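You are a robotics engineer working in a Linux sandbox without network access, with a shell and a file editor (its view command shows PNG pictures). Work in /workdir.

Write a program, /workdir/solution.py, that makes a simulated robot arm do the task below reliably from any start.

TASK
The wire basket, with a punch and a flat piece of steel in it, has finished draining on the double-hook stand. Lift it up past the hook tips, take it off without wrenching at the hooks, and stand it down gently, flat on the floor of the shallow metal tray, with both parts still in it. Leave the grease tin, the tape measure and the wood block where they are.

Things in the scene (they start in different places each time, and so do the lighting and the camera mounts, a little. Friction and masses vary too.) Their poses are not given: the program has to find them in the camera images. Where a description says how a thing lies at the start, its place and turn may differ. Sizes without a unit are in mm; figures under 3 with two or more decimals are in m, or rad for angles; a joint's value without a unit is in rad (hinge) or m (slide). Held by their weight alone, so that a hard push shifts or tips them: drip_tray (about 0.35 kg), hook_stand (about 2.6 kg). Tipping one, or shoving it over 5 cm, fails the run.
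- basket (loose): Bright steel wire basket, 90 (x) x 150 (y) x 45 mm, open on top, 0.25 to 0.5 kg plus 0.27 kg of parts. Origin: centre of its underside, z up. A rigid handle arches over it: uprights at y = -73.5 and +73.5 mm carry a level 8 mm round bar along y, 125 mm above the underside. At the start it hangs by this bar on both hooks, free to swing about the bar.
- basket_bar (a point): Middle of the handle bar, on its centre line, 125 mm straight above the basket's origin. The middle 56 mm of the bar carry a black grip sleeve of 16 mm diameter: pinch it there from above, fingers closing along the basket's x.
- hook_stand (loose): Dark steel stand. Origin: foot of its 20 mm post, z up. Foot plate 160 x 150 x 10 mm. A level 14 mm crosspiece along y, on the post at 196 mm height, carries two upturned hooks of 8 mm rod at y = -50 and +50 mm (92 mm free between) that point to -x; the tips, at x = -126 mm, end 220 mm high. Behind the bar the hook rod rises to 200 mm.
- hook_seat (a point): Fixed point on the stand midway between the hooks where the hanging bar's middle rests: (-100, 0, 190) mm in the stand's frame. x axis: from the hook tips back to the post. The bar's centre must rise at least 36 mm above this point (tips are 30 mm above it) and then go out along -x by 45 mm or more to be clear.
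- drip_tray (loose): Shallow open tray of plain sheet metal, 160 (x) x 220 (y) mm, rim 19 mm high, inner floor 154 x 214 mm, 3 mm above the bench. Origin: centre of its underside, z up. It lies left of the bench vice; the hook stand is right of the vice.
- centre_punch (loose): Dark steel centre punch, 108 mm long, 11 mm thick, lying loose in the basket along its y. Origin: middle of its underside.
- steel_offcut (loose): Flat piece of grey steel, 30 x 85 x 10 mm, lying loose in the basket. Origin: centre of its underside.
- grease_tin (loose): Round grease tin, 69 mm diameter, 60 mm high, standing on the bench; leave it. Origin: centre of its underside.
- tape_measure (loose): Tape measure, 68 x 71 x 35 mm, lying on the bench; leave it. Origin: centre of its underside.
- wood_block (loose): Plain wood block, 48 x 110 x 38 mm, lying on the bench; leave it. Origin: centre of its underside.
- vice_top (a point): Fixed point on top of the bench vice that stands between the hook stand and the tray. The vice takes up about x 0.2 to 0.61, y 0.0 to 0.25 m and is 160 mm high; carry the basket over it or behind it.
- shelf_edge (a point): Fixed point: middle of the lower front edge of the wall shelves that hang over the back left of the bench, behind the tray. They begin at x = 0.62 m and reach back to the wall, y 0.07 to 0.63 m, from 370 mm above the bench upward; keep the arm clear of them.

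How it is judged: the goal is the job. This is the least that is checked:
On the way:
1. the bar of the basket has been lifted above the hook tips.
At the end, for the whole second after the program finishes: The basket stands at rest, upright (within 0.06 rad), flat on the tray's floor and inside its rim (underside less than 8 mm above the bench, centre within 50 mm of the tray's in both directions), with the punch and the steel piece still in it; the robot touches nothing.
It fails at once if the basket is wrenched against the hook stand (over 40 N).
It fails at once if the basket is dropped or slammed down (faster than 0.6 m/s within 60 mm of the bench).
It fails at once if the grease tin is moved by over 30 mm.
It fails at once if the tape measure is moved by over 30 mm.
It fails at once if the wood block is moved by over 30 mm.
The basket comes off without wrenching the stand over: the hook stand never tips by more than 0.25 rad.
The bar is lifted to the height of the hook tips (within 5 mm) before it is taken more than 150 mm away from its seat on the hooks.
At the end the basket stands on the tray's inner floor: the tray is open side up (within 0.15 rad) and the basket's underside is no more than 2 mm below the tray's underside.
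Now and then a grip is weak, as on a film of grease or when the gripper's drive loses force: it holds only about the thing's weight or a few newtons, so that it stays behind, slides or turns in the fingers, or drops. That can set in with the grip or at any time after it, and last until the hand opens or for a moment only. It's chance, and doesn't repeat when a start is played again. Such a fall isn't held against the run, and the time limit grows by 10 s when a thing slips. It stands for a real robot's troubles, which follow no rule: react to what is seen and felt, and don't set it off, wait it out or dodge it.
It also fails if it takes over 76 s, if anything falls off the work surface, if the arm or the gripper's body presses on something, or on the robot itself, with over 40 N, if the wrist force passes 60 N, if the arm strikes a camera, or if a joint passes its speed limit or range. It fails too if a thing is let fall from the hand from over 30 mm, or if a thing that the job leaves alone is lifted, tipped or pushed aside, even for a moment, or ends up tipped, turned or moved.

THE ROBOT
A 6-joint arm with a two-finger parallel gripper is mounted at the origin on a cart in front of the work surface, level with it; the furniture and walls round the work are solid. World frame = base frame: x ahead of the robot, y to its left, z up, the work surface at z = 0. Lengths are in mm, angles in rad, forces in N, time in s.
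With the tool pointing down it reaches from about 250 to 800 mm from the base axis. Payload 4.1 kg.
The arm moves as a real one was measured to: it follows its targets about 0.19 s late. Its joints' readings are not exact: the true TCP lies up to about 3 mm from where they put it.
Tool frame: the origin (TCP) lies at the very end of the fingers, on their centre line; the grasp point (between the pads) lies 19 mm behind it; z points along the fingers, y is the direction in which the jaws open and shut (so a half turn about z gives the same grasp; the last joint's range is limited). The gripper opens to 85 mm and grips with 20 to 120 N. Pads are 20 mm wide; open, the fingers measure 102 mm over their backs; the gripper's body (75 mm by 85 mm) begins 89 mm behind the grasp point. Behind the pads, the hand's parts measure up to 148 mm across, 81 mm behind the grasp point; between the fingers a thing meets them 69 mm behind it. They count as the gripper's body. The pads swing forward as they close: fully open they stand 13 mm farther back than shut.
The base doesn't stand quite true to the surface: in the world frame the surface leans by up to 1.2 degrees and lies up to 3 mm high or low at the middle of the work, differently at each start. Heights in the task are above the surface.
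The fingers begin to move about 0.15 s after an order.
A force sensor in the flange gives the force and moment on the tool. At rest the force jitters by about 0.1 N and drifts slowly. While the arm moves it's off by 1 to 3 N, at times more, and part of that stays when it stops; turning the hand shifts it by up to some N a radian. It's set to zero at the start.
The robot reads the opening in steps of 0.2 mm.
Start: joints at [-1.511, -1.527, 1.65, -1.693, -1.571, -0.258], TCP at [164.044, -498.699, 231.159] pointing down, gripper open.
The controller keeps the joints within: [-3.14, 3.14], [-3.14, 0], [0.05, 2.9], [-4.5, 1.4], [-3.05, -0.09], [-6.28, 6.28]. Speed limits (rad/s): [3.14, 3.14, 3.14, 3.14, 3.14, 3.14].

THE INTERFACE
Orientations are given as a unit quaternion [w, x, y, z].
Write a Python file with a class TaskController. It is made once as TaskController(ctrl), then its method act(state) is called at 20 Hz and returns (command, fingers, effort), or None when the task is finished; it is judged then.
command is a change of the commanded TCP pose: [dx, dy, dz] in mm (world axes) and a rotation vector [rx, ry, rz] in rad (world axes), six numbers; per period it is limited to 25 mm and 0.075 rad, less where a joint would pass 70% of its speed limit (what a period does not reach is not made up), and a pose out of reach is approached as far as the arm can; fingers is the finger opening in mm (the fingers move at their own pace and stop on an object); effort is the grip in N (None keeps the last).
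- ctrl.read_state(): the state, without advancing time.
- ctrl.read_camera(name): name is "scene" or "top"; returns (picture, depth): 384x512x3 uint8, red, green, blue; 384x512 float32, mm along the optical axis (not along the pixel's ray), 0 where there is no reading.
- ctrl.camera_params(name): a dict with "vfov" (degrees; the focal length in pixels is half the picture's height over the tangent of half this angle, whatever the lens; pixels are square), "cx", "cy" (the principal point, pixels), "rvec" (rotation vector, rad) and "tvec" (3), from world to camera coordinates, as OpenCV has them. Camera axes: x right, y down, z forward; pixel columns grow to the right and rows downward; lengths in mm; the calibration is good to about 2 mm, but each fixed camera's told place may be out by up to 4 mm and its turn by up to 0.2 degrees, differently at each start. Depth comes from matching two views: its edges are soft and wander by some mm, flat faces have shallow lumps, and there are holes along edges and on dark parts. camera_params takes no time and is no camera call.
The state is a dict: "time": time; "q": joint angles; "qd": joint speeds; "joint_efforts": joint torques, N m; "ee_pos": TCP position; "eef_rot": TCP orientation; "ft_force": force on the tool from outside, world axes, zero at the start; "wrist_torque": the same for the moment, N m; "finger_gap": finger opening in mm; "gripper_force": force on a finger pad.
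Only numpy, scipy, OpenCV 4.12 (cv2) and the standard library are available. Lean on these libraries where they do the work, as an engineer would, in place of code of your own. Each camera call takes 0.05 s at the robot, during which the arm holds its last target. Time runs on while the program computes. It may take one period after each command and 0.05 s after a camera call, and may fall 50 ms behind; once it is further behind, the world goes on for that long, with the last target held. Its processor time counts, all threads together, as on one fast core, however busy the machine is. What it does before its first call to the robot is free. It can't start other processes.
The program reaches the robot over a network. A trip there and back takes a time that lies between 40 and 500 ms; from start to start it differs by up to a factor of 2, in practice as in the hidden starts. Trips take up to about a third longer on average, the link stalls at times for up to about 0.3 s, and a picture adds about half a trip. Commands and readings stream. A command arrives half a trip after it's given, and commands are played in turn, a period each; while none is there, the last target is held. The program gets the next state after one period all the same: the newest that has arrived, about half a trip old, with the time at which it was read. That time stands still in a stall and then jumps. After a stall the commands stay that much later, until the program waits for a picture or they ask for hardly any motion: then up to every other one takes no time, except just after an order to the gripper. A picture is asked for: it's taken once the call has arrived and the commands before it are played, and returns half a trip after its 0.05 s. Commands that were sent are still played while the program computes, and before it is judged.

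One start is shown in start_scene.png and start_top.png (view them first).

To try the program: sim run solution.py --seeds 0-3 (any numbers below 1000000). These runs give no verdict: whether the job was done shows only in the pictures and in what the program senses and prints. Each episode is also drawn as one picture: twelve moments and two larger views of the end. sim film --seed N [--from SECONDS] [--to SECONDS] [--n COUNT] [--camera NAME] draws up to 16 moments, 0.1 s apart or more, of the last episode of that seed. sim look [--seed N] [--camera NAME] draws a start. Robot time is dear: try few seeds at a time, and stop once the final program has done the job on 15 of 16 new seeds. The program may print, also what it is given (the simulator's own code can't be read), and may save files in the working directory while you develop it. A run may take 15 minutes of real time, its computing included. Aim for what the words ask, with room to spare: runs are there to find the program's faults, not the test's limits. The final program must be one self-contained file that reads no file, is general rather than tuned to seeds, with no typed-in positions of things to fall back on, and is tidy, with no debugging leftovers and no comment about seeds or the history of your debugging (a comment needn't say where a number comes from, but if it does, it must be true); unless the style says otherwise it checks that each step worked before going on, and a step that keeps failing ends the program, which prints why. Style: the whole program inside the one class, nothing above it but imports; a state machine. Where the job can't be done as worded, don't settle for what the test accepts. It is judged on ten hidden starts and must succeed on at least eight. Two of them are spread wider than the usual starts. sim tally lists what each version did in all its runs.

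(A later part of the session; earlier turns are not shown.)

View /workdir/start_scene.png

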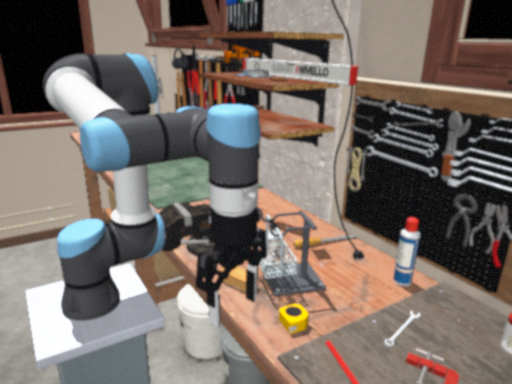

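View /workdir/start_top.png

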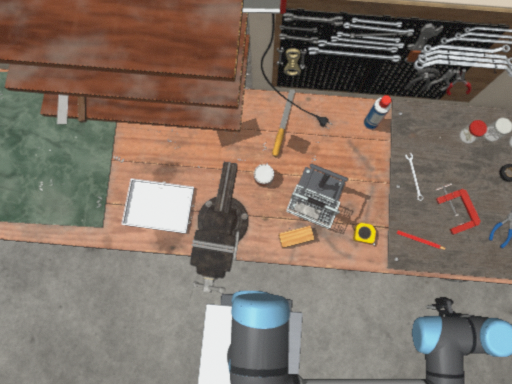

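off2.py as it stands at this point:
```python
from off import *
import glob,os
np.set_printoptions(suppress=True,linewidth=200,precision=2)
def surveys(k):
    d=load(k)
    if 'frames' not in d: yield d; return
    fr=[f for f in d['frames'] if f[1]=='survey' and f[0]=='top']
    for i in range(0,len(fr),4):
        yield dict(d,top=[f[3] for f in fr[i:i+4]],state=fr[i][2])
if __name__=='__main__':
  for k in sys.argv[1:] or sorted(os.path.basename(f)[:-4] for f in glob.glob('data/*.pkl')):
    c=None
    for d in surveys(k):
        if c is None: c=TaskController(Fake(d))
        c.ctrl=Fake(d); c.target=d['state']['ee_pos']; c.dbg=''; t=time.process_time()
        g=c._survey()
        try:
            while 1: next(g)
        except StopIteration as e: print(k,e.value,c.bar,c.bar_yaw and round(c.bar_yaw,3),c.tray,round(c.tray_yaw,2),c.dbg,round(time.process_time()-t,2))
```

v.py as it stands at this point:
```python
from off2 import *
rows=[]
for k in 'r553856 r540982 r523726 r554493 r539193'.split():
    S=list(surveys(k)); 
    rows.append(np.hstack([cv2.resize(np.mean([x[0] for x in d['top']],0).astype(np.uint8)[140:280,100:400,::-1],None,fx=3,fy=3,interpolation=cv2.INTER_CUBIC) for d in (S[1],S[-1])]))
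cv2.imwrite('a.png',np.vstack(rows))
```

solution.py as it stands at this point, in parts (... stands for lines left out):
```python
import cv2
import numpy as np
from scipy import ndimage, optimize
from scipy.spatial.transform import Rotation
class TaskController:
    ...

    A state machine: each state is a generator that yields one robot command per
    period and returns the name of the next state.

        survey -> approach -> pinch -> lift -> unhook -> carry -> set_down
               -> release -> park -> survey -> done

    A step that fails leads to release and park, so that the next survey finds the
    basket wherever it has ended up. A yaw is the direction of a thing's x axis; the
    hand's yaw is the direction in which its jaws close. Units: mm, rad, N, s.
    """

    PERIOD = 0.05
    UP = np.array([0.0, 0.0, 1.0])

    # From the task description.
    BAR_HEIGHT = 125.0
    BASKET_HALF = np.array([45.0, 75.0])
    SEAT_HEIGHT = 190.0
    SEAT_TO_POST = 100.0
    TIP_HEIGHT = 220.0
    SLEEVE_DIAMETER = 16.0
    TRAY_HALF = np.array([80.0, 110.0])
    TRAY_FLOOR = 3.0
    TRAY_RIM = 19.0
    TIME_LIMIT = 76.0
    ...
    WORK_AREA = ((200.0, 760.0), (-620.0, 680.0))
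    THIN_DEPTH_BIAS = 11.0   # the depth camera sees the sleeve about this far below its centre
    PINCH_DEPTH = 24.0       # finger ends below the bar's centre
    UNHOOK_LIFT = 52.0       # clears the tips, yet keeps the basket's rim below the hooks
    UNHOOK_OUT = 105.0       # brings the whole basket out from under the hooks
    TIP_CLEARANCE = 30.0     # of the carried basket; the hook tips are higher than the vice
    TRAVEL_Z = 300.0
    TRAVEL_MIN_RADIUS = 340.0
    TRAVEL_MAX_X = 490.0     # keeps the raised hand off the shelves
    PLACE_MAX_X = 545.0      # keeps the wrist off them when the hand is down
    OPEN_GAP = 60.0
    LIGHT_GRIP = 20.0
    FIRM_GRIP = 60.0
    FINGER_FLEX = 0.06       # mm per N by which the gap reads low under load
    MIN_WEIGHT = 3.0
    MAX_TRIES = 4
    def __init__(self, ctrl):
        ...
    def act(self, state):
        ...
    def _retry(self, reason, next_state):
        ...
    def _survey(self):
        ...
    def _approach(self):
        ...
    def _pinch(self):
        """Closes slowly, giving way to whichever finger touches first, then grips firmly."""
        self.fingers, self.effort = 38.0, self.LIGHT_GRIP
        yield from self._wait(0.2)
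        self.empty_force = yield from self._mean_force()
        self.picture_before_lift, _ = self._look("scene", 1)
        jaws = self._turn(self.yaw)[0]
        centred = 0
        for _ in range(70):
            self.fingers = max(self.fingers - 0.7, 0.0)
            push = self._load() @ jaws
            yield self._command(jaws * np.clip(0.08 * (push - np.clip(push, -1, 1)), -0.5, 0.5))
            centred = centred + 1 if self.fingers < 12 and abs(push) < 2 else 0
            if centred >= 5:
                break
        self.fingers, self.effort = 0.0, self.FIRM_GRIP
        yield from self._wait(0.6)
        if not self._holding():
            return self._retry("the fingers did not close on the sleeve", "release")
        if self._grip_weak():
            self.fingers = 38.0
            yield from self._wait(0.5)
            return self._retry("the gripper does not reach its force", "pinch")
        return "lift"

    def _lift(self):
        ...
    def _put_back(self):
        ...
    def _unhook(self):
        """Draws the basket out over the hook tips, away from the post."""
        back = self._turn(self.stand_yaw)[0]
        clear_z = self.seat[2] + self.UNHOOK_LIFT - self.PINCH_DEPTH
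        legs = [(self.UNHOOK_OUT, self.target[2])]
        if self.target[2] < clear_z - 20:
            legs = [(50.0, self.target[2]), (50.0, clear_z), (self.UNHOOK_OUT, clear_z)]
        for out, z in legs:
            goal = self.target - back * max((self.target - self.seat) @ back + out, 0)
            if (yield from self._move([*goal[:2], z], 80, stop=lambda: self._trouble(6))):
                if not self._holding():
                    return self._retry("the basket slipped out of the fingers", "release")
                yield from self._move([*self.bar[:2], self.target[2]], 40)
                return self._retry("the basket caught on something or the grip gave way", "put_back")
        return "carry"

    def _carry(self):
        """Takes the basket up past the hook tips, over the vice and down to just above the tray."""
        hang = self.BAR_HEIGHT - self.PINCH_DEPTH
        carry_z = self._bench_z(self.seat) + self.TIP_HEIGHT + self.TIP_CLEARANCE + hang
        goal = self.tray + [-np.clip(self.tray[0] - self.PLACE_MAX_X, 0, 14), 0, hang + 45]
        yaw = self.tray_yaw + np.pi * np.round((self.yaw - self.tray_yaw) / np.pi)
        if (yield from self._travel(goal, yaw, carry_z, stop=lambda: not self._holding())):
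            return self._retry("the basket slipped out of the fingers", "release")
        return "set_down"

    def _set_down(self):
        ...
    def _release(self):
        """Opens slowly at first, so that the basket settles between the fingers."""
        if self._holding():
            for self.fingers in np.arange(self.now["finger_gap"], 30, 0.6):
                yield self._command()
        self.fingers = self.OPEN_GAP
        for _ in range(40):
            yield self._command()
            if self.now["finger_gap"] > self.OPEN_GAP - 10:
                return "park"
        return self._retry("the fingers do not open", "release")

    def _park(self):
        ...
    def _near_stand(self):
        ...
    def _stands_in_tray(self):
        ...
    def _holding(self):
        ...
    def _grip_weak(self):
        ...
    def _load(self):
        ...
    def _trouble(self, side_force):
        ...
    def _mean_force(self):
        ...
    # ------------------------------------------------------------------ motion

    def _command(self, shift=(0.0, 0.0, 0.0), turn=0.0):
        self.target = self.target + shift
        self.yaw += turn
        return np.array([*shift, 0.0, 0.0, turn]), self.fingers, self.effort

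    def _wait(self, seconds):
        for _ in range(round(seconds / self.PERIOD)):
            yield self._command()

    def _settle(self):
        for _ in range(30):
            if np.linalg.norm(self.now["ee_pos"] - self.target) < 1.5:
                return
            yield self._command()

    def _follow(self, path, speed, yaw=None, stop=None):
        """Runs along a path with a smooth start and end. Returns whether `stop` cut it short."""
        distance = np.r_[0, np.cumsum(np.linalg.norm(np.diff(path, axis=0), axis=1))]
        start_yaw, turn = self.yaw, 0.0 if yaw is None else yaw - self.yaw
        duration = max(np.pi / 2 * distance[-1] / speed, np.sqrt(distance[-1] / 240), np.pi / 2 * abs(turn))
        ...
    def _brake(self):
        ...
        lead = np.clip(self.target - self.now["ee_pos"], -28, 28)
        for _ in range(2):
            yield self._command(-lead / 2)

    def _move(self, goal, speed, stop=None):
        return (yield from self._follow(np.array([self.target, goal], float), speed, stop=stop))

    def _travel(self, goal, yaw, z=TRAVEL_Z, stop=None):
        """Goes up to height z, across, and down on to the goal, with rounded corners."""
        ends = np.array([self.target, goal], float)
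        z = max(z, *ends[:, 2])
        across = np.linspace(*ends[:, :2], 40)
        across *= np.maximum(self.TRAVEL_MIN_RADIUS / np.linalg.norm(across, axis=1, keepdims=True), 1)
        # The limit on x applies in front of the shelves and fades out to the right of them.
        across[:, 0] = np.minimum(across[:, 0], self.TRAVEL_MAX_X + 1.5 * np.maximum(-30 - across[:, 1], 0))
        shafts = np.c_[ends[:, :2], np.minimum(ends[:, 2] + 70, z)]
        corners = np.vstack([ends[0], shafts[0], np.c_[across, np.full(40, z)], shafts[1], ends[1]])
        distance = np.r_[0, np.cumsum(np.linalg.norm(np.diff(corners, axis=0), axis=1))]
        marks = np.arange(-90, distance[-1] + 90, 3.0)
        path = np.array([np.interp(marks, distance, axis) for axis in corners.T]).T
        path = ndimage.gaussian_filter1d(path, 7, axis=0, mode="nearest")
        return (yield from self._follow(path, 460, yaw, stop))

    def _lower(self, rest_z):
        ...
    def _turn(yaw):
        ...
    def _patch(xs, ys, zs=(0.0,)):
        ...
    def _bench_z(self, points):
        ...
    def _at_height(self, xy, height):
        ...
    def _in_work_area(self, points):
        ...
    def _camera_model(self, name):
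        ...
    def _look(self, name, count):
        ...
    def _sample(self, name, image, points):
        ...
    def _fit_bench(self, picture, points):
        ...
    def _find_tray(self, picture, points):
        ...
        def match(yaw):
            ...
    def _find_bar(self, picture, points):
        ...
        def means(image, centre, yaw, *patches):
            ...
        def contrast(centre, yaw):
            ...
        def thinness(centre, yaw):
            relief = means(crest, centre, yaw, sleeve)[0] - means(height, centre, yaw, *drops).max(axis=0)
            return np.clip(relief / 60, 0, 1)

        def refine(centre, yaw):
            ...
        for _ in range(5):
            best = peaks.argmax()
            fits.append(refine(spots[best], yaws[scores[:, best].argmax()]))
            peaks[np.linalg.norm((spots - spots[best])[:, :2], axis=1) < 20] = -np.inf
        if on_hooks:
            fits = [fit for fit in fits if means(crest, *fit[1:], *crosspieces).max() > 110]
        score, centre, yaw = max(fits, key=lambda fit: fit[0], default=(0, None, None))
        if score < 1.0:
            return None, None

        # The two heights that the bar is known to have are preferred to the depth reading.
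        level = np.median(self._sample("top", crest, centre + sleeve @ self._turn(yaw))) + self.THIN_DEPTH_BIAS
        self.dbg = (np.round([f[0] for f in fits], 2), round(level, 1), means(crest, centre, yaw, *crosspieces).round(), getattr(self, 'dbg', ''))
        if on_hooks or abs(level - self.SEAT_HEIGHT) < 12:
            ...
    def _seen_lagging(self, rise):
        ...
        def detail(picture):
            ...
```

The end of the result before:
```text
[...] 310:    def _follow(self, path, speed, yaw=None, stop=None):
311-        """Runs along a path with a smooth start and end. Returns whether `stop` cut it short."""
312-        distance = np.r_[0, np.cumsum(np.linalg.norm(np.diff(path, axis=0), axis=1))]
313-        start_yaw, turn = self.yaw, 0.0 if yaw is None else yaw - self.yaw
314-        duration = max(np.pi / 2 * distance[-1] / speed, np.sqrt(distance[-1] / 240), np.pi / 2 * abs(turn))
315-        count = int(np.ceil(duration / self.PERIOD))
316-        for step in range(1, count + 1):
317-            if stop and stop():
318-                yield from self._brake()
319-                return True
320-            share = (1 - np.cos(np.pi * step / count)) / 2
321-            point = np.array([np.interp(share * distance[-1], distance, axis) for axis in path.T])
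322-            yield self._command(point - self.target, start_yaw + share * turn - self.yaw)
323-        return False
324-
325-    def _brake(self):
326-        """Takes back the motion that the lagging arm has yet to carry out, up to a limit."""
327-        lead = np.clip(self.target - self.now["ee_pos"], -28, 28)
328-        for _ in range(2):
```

```bash
cd /workdir; python3 - <<'E'
s=open('solution.py').read()
def rep(a,b):
    global s
    assert s.count(a)==1,a
    s=s.replace(a,b)
rep("np.arange(-90, distance[-1] + 90, 3.0)","np.arange(-120, distance[-1] + 120, 3.0)")
rep("gaussian_filter1d(path, 7,","gaussian_filter1d(path, 10,")
rep("self._follow(path, 460, yaw, stop)","self._follow(path, speed, yaw, stop)")
rep("z=TRAVEL_Z, stop=None","z=TRAVEL_Z, speed=460, stop=None")
rep("yaw, carry_z, stop=","yaw, carry_z, 380, stop=")
open('solution.py','w').write(s)
E
cat > diff.py <<'E'
from off2 import *
rows=[]
for k in sys.argv[1:]:
    S=list(surveys(k)); A,B=[np.mean([x[0] for x in d['top']],0)[125:275,105:405,::-1] for d in (S[0],S[-1])]
    rows.append(cv2.resize(np.hstack([B,np.clip(128+2*(B-A),0,255)]).astype(np.uint8),None,fx=1.6,fy=1.6,interpolation=cv2.INTER_CUBIC))
if len(rows)%2: rows.append(rows[0]*0)
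cv2.imwrite('a.png',np.vstack([np.hstack(rows[i:i+2]) for i in range(0,len(rows),2)]))
E
cat solution.py wrap.txt > dev.py; sim run dev.py --seeds 11-14 | sed 's/np.float64//g; s/array//g' > o.txt; grep -v "survey\|park\|approach" o.txt; python3 diff.py $(awk '/ log /{print $2}' o.txt)
```

View /workdir/a.png

```text
seed 11: ran (31.86 s, 0.2 s of it while the program computed)
  peaks (forces smoothed over 0.04 s; joint_speed as a share of its limit): {'wrist_N': 7.06, 'joint_speed': 0.46}
  printed:
    log r553856
      5.0 pinch p=[ 495.  -268.2  162.7] F=[-1.1  0.3  0.3] gap=60.0 
      8.3 lift p=[ 495.  -268.3  161.5] F=[-2.   0.7  3.2] gap=12.5 
      10.2 unhook p=[ 494.7 -268.   212.5] F=[-1.4  0.4 -6.2] gap=12.5 ((49.0), (0.49))
      12.5 carry p=[ 400.6 -235.7  212.7] F=[-1.7  0.1 -6.3] gap=12.5 
      16.3 set_down p=[444.9 374.9 165.5] F=[ 0.2 -0.5 -5.7] gap=12.5 
      23.5 release p=[445.3 375.1  97.2] F=[1.3 0.  3.6] gap=12.5 
    The basket stands in the tray.
      29.7 done p=[ 164.2 -498.1  299.9] F=[-0.1 -0.   0.2] gap=60.0 (([1.92, 1.18, 1.02, 0.19, 0.76]), (131.9), ([0., 2., 1.]), '')
seed 12: ran (31.53 s, 0.19 s of it while the program computed)
  peaks (forces smoothed over 0.04 s; joint_speed as a share of its limit): {'wrist_N': 7.76, 'joint_speed': 0.48}
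  printed:
    log r540982
      5.4 pinch p=[435.8 -70.5 158.3] F=[-0.5  1.3  0.1] gap=60.0 
      8.8 lift p=[435.9 -70.6 157.3] F=[-0.6  1.   3.2] gap=12.9 
      10.7 unhook p=[435.5 -70.4 208.5] F=[-0.1  0.8 -7.1] gap=12.9 ((55.0), (0.61))
      13.0 carry p=[339.4 -48.  208.7] F=[ 0.2  1.1 -6.9] gap=12.9 
      16.1 set_down p=[414.9 379.9 160.8] F=[-0.   0.2 -7. ] gap=12.9 
      22.8 release p=[415.3 380.   93.9] F=[ 1.2 -0.1  2.3] gap=12.9 
    The basket stands in the tray.
      28.9 done p=[ 164.3 -497.9  300. ] F=[-0.5  0.2  0.4] gap=60.0 (([1.84, 1.12, 0.98, 0.34, 0.44]), (132.5), ([ 1.,  0., -0.]), '')
seed 13: ran (31.99 s, 0.19 s of it while the program computed)
  peaks (forces smoothed over 0.04 s; joint_speed as a share of its limit): {'wrist_N': 7.06, 'joint_speed': 0.45}
  printed:
    log r523726
      5.3 pinch p=[476.1 -92.7 164.4] F=[1.1 2.  0.3] gap=60.0 
      8.6 lift p=[476.3 -92.7 163.6] F=[0.6 2.2 3.2] gap=12.3 
      10.6 unhook p=[475.9 -92.6 214.8] F=[ 1.1  1.8 -5.7] gap=12.3 ((53.5), (0.52))
      12.9 carry p=[380.6 -75.8 215.1] F=[ 1.5  1.7 -5.5] gap=12.3 
      16.1 set_down p=[514.2 380.  188.9] F=[ 0.6  0.6 -5.8] gap=12.3 
      23.3 release p=[515.4 380.  107. ] F=[2.4 0.4 2.9] gap=12.3 
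    The basket stands in the tray.
      29.8 done p=[ 164.3 -497.9  300. ] F=[0.1 0.3 0.4] gap=60.0 (([1.22, 0.9 , 0.64, 0.35, 0.41]), (131.4), ([1., 1., 1.]), '')
seed 14: ran (32.7 s, 0.21 s of it while the program computed)
  peaks (forces smoothed over 0.04 s; joint_speed as a share of its limit): {'wrist_N': 8.24, 'joint_speed': 0.45}
  printed:
    log r554493
      5.0 pinch p=[ 514.  -251.9  166.2] F=[ 0.1  0.4 -0. ] gap=60.0 
      8.4 lift p=[ 514.1 -251.9  165. ] F=[-0.   0.9  2.7] gap=12.5 
      10.3 unhook p=[ 513.8 -251.7  216. ] F=[-0.1  0.1 -6.6] gap=12.5 ((53.5), (0.66))
      12.7 carry p=[ 416.8 -269.9  216.3] F=[ 0.1 -0.1 -6.1] gap=12.5 
      16.7 set_down p=[464.9 395.  173.4] F=[ 0.9 -0.  -6.8] gap=12.5 
      24.0 release p=[465.3 395.  100. ] F=[ 1.3 -0.2  2.3] gap=12.5 
    The basket stands in the tray.
      30.3 done p=[ 164.3 -497.9  299.9] F=[-0.1  0.1 -0.5] gap=60.0 (([1.7 , 0.9 , 0.9 , 0.67, 0.28]), (133.4), ([5., 4., 3.]), '')
seed 11 drawn, picture: /workdir/pics/film_26_11.png
seed 12 drawn, picture: /workdir/pics/film_26_12.png
seed 13 drawn, picture: /workdir/pics/film_26_13.png
seed 14 drawn, picture: /workdir/pics/film_26_14.png
4 run
```

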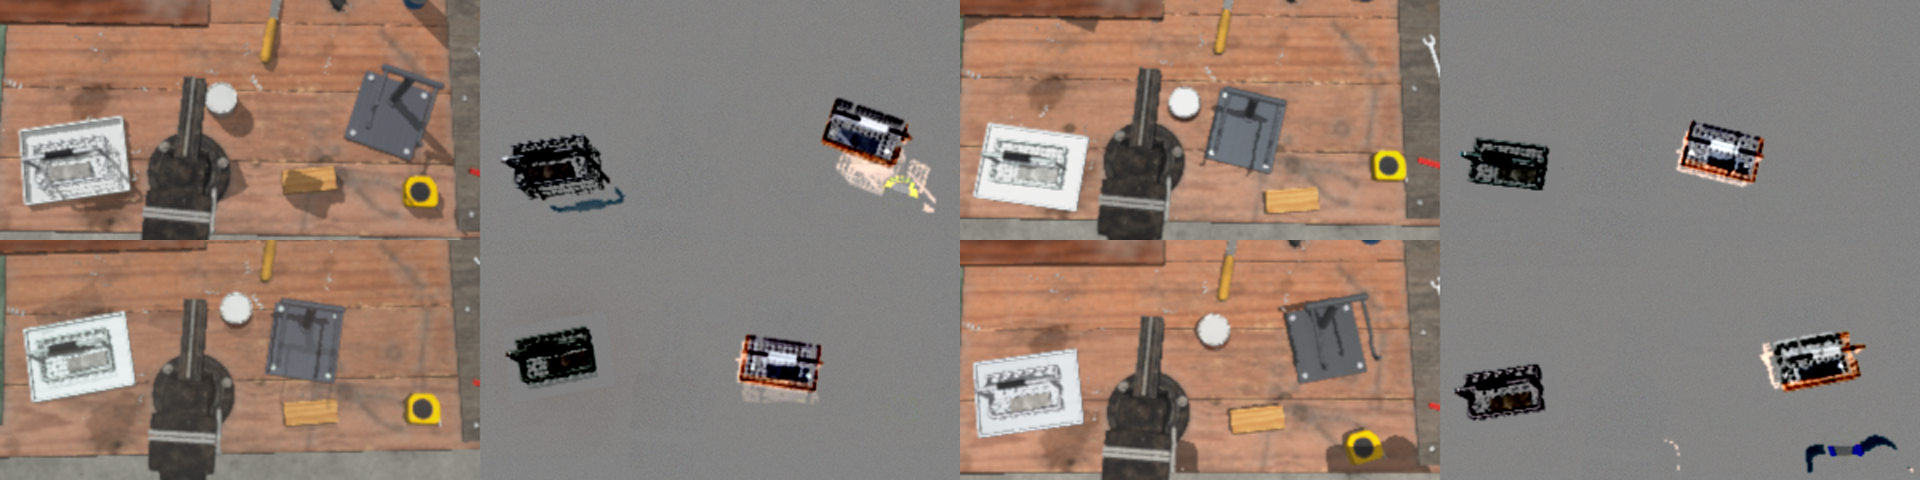

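```bash
cd /workdir; sed -i 's|np.clip(relief / 60, 0, 1)|np.clip(relief / 90, 0, 1)|; s|if score < 1.0:|if score < 0.9:|' solution.py; python3 off2.py | grep -v "^The" | sed 's/np.float64//g; s/array//g' | cut -c1-170; cat > v.py <<'E'
from off2 import *
for k in 'r553856 r540982 r523726 r554493 r537324 r539193'.split():
    d=load(k); fr=d['frames']; S=next(surveys(k)); c=TaskController(Fake(S)); g=c._survey(); list(g)
    c.picture_before_lift=[f for f in fr if f[1]=='pinch'][0][3][0].astype(np.float32)
    if k=='r537324': c.picture_before_lift=[f for f in fr if f[1]=='pinch'][1][3][0].astype(np.float32)
    S['scene']=[[f for f in fr if f[1]=='lift'][0][3]]
    print(k,[bool(c._seen_lagging(r)) for r in (52,56,60,62,66,72)])
E
python3 v.py
```

```text
c0 approach [ 533.69 -315.85  196.27] 0.063 [520.   385.    10.42] 0.1 (([1.71, 1.71]), (189.1), ([163., 182., 175.]), 0.855233907699585) 0.66
c1 approach [ 528.6  -241.06  189.9 ] -0.354 [415.   375.    10.03] -0.1 (([2.03, 2.03]), (189.9), ([113., 167., 147.]), 0.8400148749351501) 0.46
c2 approach [ 557.45 -193.27  190.7 ] 0.309 [435.   362.5    6.18] -0.15 (([1.99, 1.99, 0.5 ]), (187.8), ([162., 181., 152.]), 0.9061421751976013) 0.43
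c3 approach [ 566.26 -242.48  182.69] -0.285 [460.   395.     4.36] -0.05 (([1.96, 1.97]), (190.9), ([126., 183., 175.]), 0.8392857313156128) 0.44
r519763 approach [ 557.4  -193.35  190.5 ] 0.312 [435.   362.5    6.32] -0.15 (([1.98, 1.99, 0.69]), (187.3), ([152., 180., 175.]), 0.9061421751976013) 0.43
r519763 approach [ 557.23 -192.55  190.51] 0.314 [435.   362.5    6.32] -0.15 (([1.95, 1.95, 0.61, 0.4 , 0.12]), (187.6), ([147., 181., 177.]), '') 0.39
r519763 approach [ 557.4  -192.83  190.5 ] 0.312 [435.   362.5    6.32] -0.15 (([1.98, 1.98, 0.79, 0.24, 0.37]), (185.2), ([134., 179., 168.]), '') 0.37
r519763 approach [ 557.4  -192.45  190.51] 0.311 [435.   362.5    6.32] -0.15 (([1.95, 0.78, 1.95, 0.38, 0.34]), (185.6), ([131., 182., 172.]), '') 0.39
r523726 approach [476.19 -92.7  187.4 ] -0.175 [515.   380.     2.62] 0.17 (([1.62, 1.62]), (191.5), ([ 97., 181., 186.]), 0.7862993478775024) 0.43
r523726 done [515.19 381.5  127.63] 0.155 [515.   380.     2.62] 0.17 (([1.22, 0.76, 0.42, 0.27, 0.27]), (131.4), ([1., 1., 1.]), '') 0.32
r529981 approach [ 533.58 -315.22  196.02] 0.058 [520.   385.    10.55] 0.1 (([1.7, 1.7]), (189.5), ([155., 183., 167.]), 0.8574610352516174) 0.46
r529981 approach [ 533.81 -315.43  196.02] 0.062 [520.   385.    10.55] 0.1 (([1.71, 0.28, 0.32, 1.71, 0.21]), (189.9), ([161., 184., 177.]), '') 0.43
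r529981 done [517.88 386.45 135.66] 0.083 [520.   385.    10.55] 0.1 (([1.5 , 0.51, 1.51, 0.42, 0.59]), (128.5), ([3., 2., 3.]), '') 0.39
r534262 approach [ 566.56 -242.44  182.65] -0.289 [460.  395.    4.5] -0.05 (([1.94]), (193.3), ([140., 184., 159.]), 0.8389137387275696) 0.41
r534262 done [465.89 399.41 129.63] -0.107 [460.  395.    4.5] -0.05 (([1.4 , 0.74, 0.66, 0.14, 0.39]), (132.8), ([1., 0., 1.]), '') 0.39
r537324 approach [ 561.41 -204.92  190.84] -0.254 [457.5  375.    11.55] -0.17 (([1.76, 0.59, 1.76]), (187.8), ([168., 177., 119.]), 0.8494129776954651) 0.4
r537324 approach [ 561.32 -204.57  190.84] -0.264 [457.5  375.    11.55] -0.17 (([1.8 , 1.8 , 0.49, 0.22, 0.24]), (188.9), ([145., 180., 130.]), '') 0.33
r537324 done [457.49 374.95 136.56] -0.202 [457.5  375.    11.55] -0.17 (([1.3 , 0.77, 0.76, 0.25, 0.24]), (132.6), ([-1.,  1.,  1.]), '') 0.3
r539193 approach [ 485.21 -206.22  186.32] -0.33 [472.5  385.     9.14] 0.03 (([1.77, 1.77, 1.77]), (186.7), ([148., 182., 174.]), 0.8809700608253479) 0.43
r539193 approach [497.58 392.83 134.38] -0.063 [472.5  385.     9.14] 0.03 (([1.4 , 0.55, 1.4 , 0.3 , 0.07]), (130.7), ([-0.,  1.,  1.]), '') 0.29
r539193 done [470.95 383.06 134.17] 0.017 [472.5  385.     9.14] 0.03 (([1.33, 0.46, 1.33, 0.29, 0.33]), (131.8), ([ 2.,  1., -0.]), '') 0.3
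r540982 approach [435.83 -70.54 181.05] -0.229 [415.  380.   -9.8] -0.1 (([2.09, 2.09]), (192.6), ([130., 185., 171.]), 0.8199703097343445) 0.39
r540982 done [418.22 383.49 115.21] -0.13 [415.  380.   -9.8] -0.1 (([1.84, 1.09, 0.79, 0.44, 0.23]), (132.5), ([ 1.,  0., -0.]), '') 0.34
r544148 approach [ 502.36 -208.13  176.09] -0.157 [532.5  382.5   -1.21] 0.07 (([1.83, 1.83, 0.23]), (190.5), ([147., 177., 115.]), 0.8518931269645691) 0.43
r544148 done [531.39 384.41 123.82] 0.083 [532.5  382.5   -1.21] 0.07 (([1.67, 1.46, 0.52, 0.16, 0.48]), (133.1), ([3., 3., 2.]), '') 0.4
r552440 approach [ 528.38 -241.12  189.78] -0.35 [415.   375.    10.09] -0.1 (([2.05, 2.05]), (189.6), ([122., 162., 153.]), 0.8389012813568115) 0.44
r552440 approach [ 531.48 -243.54  189.76] -0.351 [415.   375.    10.09] -0.1 (([2.08, 0.85, 0.29, 2.08, 0.19]), (188.5), ([126., 180., 152.]), '') 0.42
r552440 approach [ 534.93 -244.29  189.75] -0.359 [415.   375.    10.09] -0.1 (([2.11, 0.67, 2.11, 0.85, 0.21]), (188.7), ([170., 177., 115.]), '') 0.41
r552440 approach [ 534.95 -244.38  189.75] -0.358 [415.   375.    10.09] -0.1 (([2.08, 0.74, 2.09, 0.26, 0.29]), (190.7), ([163., 181., 132.]), '') 0.39
r553856 approach [ 495.01 -268.25  185.2 ] -0.331 [445.   375.    -6.94] 0.17 (([2.14, 2.15, 0.36]), (196.1), ([127., 183., 159.]), 0.826880156993866) 0.43
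r553856 done [439.5  380.16 118.  ] 0.178 [445.   375.    -6.94] 0.17 (([1.92, 0.91, 0.78, 0.13, 0.5 ]), (131.9), ([0., 2., 1.]), '') 0.36
r554493 approach [ 514.02 -251.9   188.72] 0.185 [465.   395.    -4.79] 0.15 (([1.9 , 1.91]), (188.9), ([146., 185., 138.]), 0.8423792123794556) 0.46
r554493 done [464.23 400.59 120.16] 0.15 [465.   395.    -4.79] 0.15 (([1.7 , 0.73, 0.78, 0.53, 0.31]), (133.4), ([5., 4., 3.]), '') 0.34
r557913 approach [ 551.9  -267.86  190.6 ] -0.294 [430.   395.     2.65] -0.17 (([2.]), (188.4), ([161., 181., 153.]), 0.8756688237190247) 0.4
r557913 done [427.93 399.11 127.64] -0.191 [430.   395.     2.65] -0.17 (([1.92, 1.13, 0.97, 0.34, 0.39]), (131.2), ([4., 3., 3.]), '') 0.34
r553856 [False, False, True, True, True, True]
r540982 [False, False, False, False, True, True]
r523726 [False, False, False, False, True, True]
r554493 [False, False, False, False, True, True]
r537324 [False, False, False, True, True, True]
r539193 [False, False, False, True, True, True]
```

```bash
cd /workdir; python3 - <<'E'
s=open('solution.py').read()
s=''.join(l for l in s.splitlines(True) if 'self.dbg' not in l)
def rep(a,b):
    global s
    assert s.count(a)==1,a
    s=s.replace(a,b)
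rep('''            for self.fingers in np.arange(self.now["finger_gap"], 30, 0.6):
''','''            for gap in np.arange(self.now["finger_gap"], 30, 0.6):
                self.fingers = gap
''')
rep('''        yield from self._wait(0.6)
''','''        yield from self._wait(1.2, until=lambda: not self._grip_weak())
        yield from self._wait(0.2)
''')
rep('''        for _ in range(40):
            yield self._command()
            if self.now["finger_gap"] > self.OPEN_GAP - 10:
                return "park"
''','''        if (yield from self._wait(2.0, until=lambda: self.now["finger_gap"] > self.OPEN_GAP - 10)):
            return "park"
''')
rep('''    def _wait(self, seconds):
        for _ in range(round(seconds / self.PERIOD)):
            yield self._command()

    def _settle(self):
        for _ in range(30):
            if np.linalg.norm(self.now["ee_pos"] - self.target) < 1.5:
                return
            yield self._command()
''','''    def _wait(self, seconds, until=None):
        """Holds still. Returns whether `until` came true before the time was up."""
        for _ in range(round(seconds / self.PERIOD)):
            if until and until():
                return True
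            yield self._command()
        return False

    def _settle(self):
        yield from self._wait(1.5, until=lambda: np.linalg.norm(self.now["ee_pos"] - self.target) < 1.5)
''')
rep('''            self.fingers = 38.0
            yield from self._wait(0.5)
            return self._retry("the gripper does''','''            return self._retry("the gripper does''')
rep('''        self.fingers, self.effort = 38.0, self.LIGHT_GRIP
        yield from self._wait(0.2)
''','''        self.fingers, self.effort = 38.0, self.LIGHT_GRIP
        yield from self._wait(1.0, until=lambda: abs(self.now["finger_gap"] - self.fingers) < 3)
''')
rep('''    A step that fails leads to release and park, so that the next survey finds the
    basket wherever it has ended up. A yaw is the direction of a thing's x axis; the
    hand's yaw is the direction in which its jaws close. Units: mm, rad, N, s.''','''    A badly held basket goes through put_back. After that, or after a fall, the hand
    opens and parks, and the next survey finds the basket where it has ended up.

    A thing's yaw is the direction of its x axis; the hand's yaw is the direction in
    which its jaws close. Units: mm, rad, N, s.''')
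rep('''        if self.target[2] < clear_z - 20:
''','''        if self.target[2] < clear_z - 20:
            # A basket that fell below the hooks must come out before it can go up.
''')
open('solution.py','w').write(s)
E
cat > inj.txt <<'E'

_Drop = TaskController
class TaskController(_Drop):
    lag=LAG; weak=WEAK
    def _seen_lagging(s,r):
        v=super()._seen_lagging(r)
        if s.lag: s.lag=False; return True
        return v
    def act(s,st):
        r=super().act(st)
        if s.failures: s.weak=False
        if r is not None and s.weak: r=(r[0],r[1],20.0)
        return r
E
t(){ (cat solution.py wrap.txt; echo "class _D:
    get=staticmethod(lambda n:$2)
DROPS=_D;LAG=$3;WEAK=$4"; cat drop.txt inj.txt) > dev$1.py; sim run dev$1.py --seeds $1 > o$1.txt; }
t 20 None True True; t 16 "('unhook',0.9)" False False; t 17 "('carry',0.5)" False False; t 18 "('carry',3.2)" False False; cat o20.txt o16.txt o17.txt o18.txt | tee o.txt; python3 diff.py $(awk '/ log /{print $2}' o.txt)
```

View /workdir/a.png

```text
seed 20: ran (57.18 s, 0.41 s of it while the program computed)
  peaks (forces smoothed over 0.04 s; joint_speed as a share of its limit): {'wrist_N': 6.42, 'joint_speed': 0.48}
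  printed:
    log r535223
      0.0 survey p=[ 164.  -498.7  231.2] F=[0. 0. 0.] gap=85.3 
      0.0 approach p=[ 164.  -498.7  231.2] F=[-0.1  0.  -0.1] gap=85.3 
      5.3 pinch p=[ 568.8 -185.6  171.9] F=[ 1.9 -0.1  0.3] gap=60.0 
    9.6 s, in 'pinch': the gripper does not reach its force; trying again.
      12.8 lift p=[ 568.8 -185.7  170.8] F=[0.9 0.6 3.3] gap=12.2 
    14.7 s, in 'lift': the basket has slid down in the fingers; trying again.
      14.7 put_back p=[ 568.5 -185.5  221.9] F=[ 2.   0.2 -5.7] gap=11.8 
      21.4 release p=[ 568.8 -185.6  174.6] F=[0.3 0.9 3.7] gap=11.8 
      23.4 park p=[ 568.8 -185.6  174.3] F=[2.  0.1 0.2] gap=50.7 
      26.0 survey p=[ 165.2 -497.9  300. ] F=[ 0.5 -0.3  0.3] gap=60.0 
      26.1 approach p=[ 164.8 -498.2  300. ] F=[ 0.3  0.  -0.1] gap=60.0 
      31.2 pinch p=[ 569.5 -185.7  172. ] F=[ 2.   0.3 -0.5] gap=60.0 
      34.5 lift p=[ 569.6 -185.7  170.8] F=[ 2.2 -0.1  2.9] gap=12.2 
      36.5 unhook p=[ 569.3 -185.6  221.9] F=[ 2.   0.1 -6. ] gap=12.2 
      38.8 carry p=[ 468.8 -187.6  222.1] F=[ 2.  -0.1 -5.4] gap=12.2 
      42.4 set_down p=[424.8 372.4 157.8] F=[ 3.   0.6 -6.3] gap=12.2 
      48.9 release p=[425.2 372.5 102.2] F=[ 3.4 -0.7  2.7] gap=12.2 
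      50.8 park p=[425.  372.5 102. ] F=[2.5 0.1 0.2] gap=55.5 
      54.9 survey p=[ 164.3 -497.7  300. ] F=[0.  0.2 0. ] gap=60.0 
    The basket stands in the tray.
      55.0 done p=[ 164.2 -498.1  300. ] F=[0.3 0.2 0.1] gap=60.0 
seed 20 drawn, picture: /workdir/pics/film_27_20.png
1 run
seed 16: ran (44.78 s, 0.49 s of it while the program computed)
  peaks (forces smoothed over 0.04 s; joint_speed as a share of its limit): {'wrist_N': 6.01, 'joint_speed': 0.48}
  printed:
    log r532589
      0.0 survey p=[ 164.1 -498.7  231.1] F=[0. 0. 0.] gap=85.3 
      0.0 approach p=[ 164.1 -498.7  231.2] F=[-0.2  0.2 -0.3] gap=85.3 
      5.1 pinch p=[ 467.1 -114.6  164.4] F=[-1.6  0.4 -0.3] gap=60.0 
      8.3 lift p=[ 467.2 -114.6  163.2] F=[-2.2  0.5  3.1] gap=12.7 
      10.3 unhook p=[ 466.9 -114.4  214.4] F=[-1.9  0.1 -5.7] gap=12.7 
       FORCED DROP 11.325 [ 427. -111.  215.]
    13.3 s, in 'unhook': the basket caught on something or the grip gave way; trying again.
      13.3 put_back p=[ 462.  -114.1  214.8] F=[-2.2  0.1 -0.1] gap=0.0 
      13.7 release p=[ 466.9 -114.5  214.8] F=[-1.9  0.1  0.3] gap=0.0 
      14.3 park p=[ 467.1 -114.6  214.8] F=[-1.9  0.   0.6] gap=53.4 
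      16.6 survey p=[ 164.8 -497.7  300. ] F=[ 0.2 -0.1 -0.1] gap=60.0 
      16.6 approach p=[ 164.5 -498.1  300. ] F=[ 0.1 -0.2  0.2] gap=60.0 
      21.6 pinch p=[ 416.6 -114.1  112.3] F=[-0.1  0.2  0.6] gap=60.0 
      24.8 lift p=[ 416.8 -114.2  111.7] F=[-1.3  0.8  4.3] gap=12.3 
      25.9 unhook p=[ 416.4 -113.9  131. ] F=[-0.6  0.1 -5.5] gap=12.3 
      28.6 carry p=[ 370.5 -109.4  214.6] F=[-0.9 -0.1 -5.3] gap=12.3 
      32.0 set_down p=[494.8 389.9 155.1] F=[-0.8 -0.4 -5. ] gap=12.3 
      36.2 release p=[494.9 390.  108.6] F=[-1.9  0.7 -1.5] gap=12.3 
      38.3 park p=[495.  390.  109.6] F=[-1.8  0.2  0. ] gap=51.9 
      42.6 survey p=[ 164.4 -497.6  300. ] F=[0.1 0.  0.1] gap=60.0 
    The basket stands in the tray.
      42.6 done p=[ 164.3 -498.   300. ] F=[0.1 0.2 0.3] gap=60.0 
seed 16 drawn, picture: /workdir/pics/film_28_16.png
1 run
seed 17: ran (25.95 s, 0.6 s of it while the program computed)
  peaks (forces smoothed over 0.04 s; joint_speed as a share of its limit): {'wrist_N': 6.6, 'joint_speed': 0.44}
  printed:
    log r522423
      0.0 survey p=[ 164.  -498.7  231.2] F=[0. 0. 0.] gap=85.3 
      0.0 approach p=[ 164.  -498.7  231.2] F=[0. 0. 0.] gap=85.3 
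      5.2 pinch p=[ 566.5 -226.3  164.1] F=[0.9 0.1 0.5] gap=60.0 
    9.6 s, in 'pinch': the gripper does not reach its force; trying again.
      12.9 lift p=[ 566.4 -226.4  163.3] F=[0.5 0.6 2.9] gap=12.3 
      14.8 unhook p=[ 566.1 -226.2  214.3] F=[ 1.2  0.4 -6.4] gap=12.3 
      17.2 carry p=[ 467.7 -216.6  214.6] F=[ 0.9  0.5 -6.5] gap=12.3 
       FORCED DROP 17.6833 [ 462. -216.  254.]
    18.3 s, in 'carry': the basket slipped out of the fingers; trying again.
      18.3 release p=[ 462.5 -210.4  316.1] F=[ 1.7 -0.7  0.9] gap=0.0 
      19.0 park p=[ 462.4 -207.7  318.4] F=[0.9 0.3 0.6] gap=54.7 
      20.8 survey p=[ 164.8 -498.   300.6] F=[-0.3  0.4  0.7] gap=60.0 
    20.9 s, in 'survey': no upright basket is to be seen; trying again.
    21.9 s, in 'survey': no upright basket is to be seen; trying again.
    22.7 s, in 'survey': no upright basket is to be seen; trying again.
    Giving up in 'survey': no upright basket is to be seen.
      23.7 failed p=[ 164.  -498.7  300. ] F=[0.3 0.4 0.3] gap=60.0 
seed 17 drawn, picture: /workdir/pics/film_29_17.png
1 run
seed 18: ran (51.62 s, 0.49 s of it while the program computed)
  peaks (forces smoothed over 0.04 s; joint_speed as a share of its limit): {'wrist_N': 8.32, 'joint_speed': 0.47}
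  printed:
    log r539156
      0.0 survey p=[ 164.1 -498.7  231.2] F=[0. 0. 0.] gap=85.3 
      0.0 approach p=[ 164.1 -498.7  231.2] F=[0. 0. 0.] gap=85.3 
      5.5 pinch p=[ 495.7 -124.6  170.9] F=[1.1 1.2 0.1] gap=60.0 
      8.9 lift p=[ 496.  -124.7  170. ] F=[1.6 1.3 3.5] gap=12.0 
      10.8 unhook p=[ 495.6 -124.5  221. ] F=[ 1.6  1.7 -6.5] gap=12.0 
      13.1 carry p=[402.2 -95.2 221.3] F=[ 1.4  1.4 -5.8] gap=12.0 
       FORCED DROP 16.275 [460. 383. 155.]
      16.4 set_down p=[459.9 382.5 180.7] F=[ 1.3  0.1 -5.9] gap=12.0 
    17.0 s, in 'set_down': the basket slipped out of the fingers; trying again.
      17.0 release p=[460.  382.5 154.8] F=[0.3 0.4 0.1] gap=0.0 
      17.7 park p=[460.  382.5 154.7] F=[0.7 0.5 0.7] gap=53.4 
      21.7 survey p=[ 164.4 -497.6  299.9] F=[ 0.2  0.1 -0.1] gap=60.0 
      21.7 approach p=[ 164.3 -498.   299.9] F=[-0.   0.2 -0.2] gap=60.0 
      28.6 pinch p=[480.1 383.  111.5] F=[ 0.4  1.2 -0. ] gap=60.0 
      31.9 lift p=[480.3 383.  110.4] F=[-0.2 -0.5  3.5] gap=12.2 
      34.1 carry p=[479.9 382.8 161.4] F=[ 0.6  0.7 -6.3] gap=12.2 
      35.6 set_down p=[460.5 382.7 191.2] F=[ 0.9 -0.8 -7. ] gap=12.2 
      43.0 release p=[460.1 382.6 109.9] F=[-1.7 -0.6  6.2] gap=12.2 
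      45.0 park p=[460.  382.5 109.5] F=[0.5 0.4 0.4] gap=53.0 
      49.1 survey p=[ 164.4 -497.6  299.9] F=[ 0.4 -0.2  0.1] gap=60.0 
    The basket stands in the tray.
      49.1 done p=[ 164.3 -497.9  299.9] F=[0.4 0.1 0.1] gap=60.0 
seed 18 drawn, picture: /workdir/pics/film_30_18.png
1 run
```

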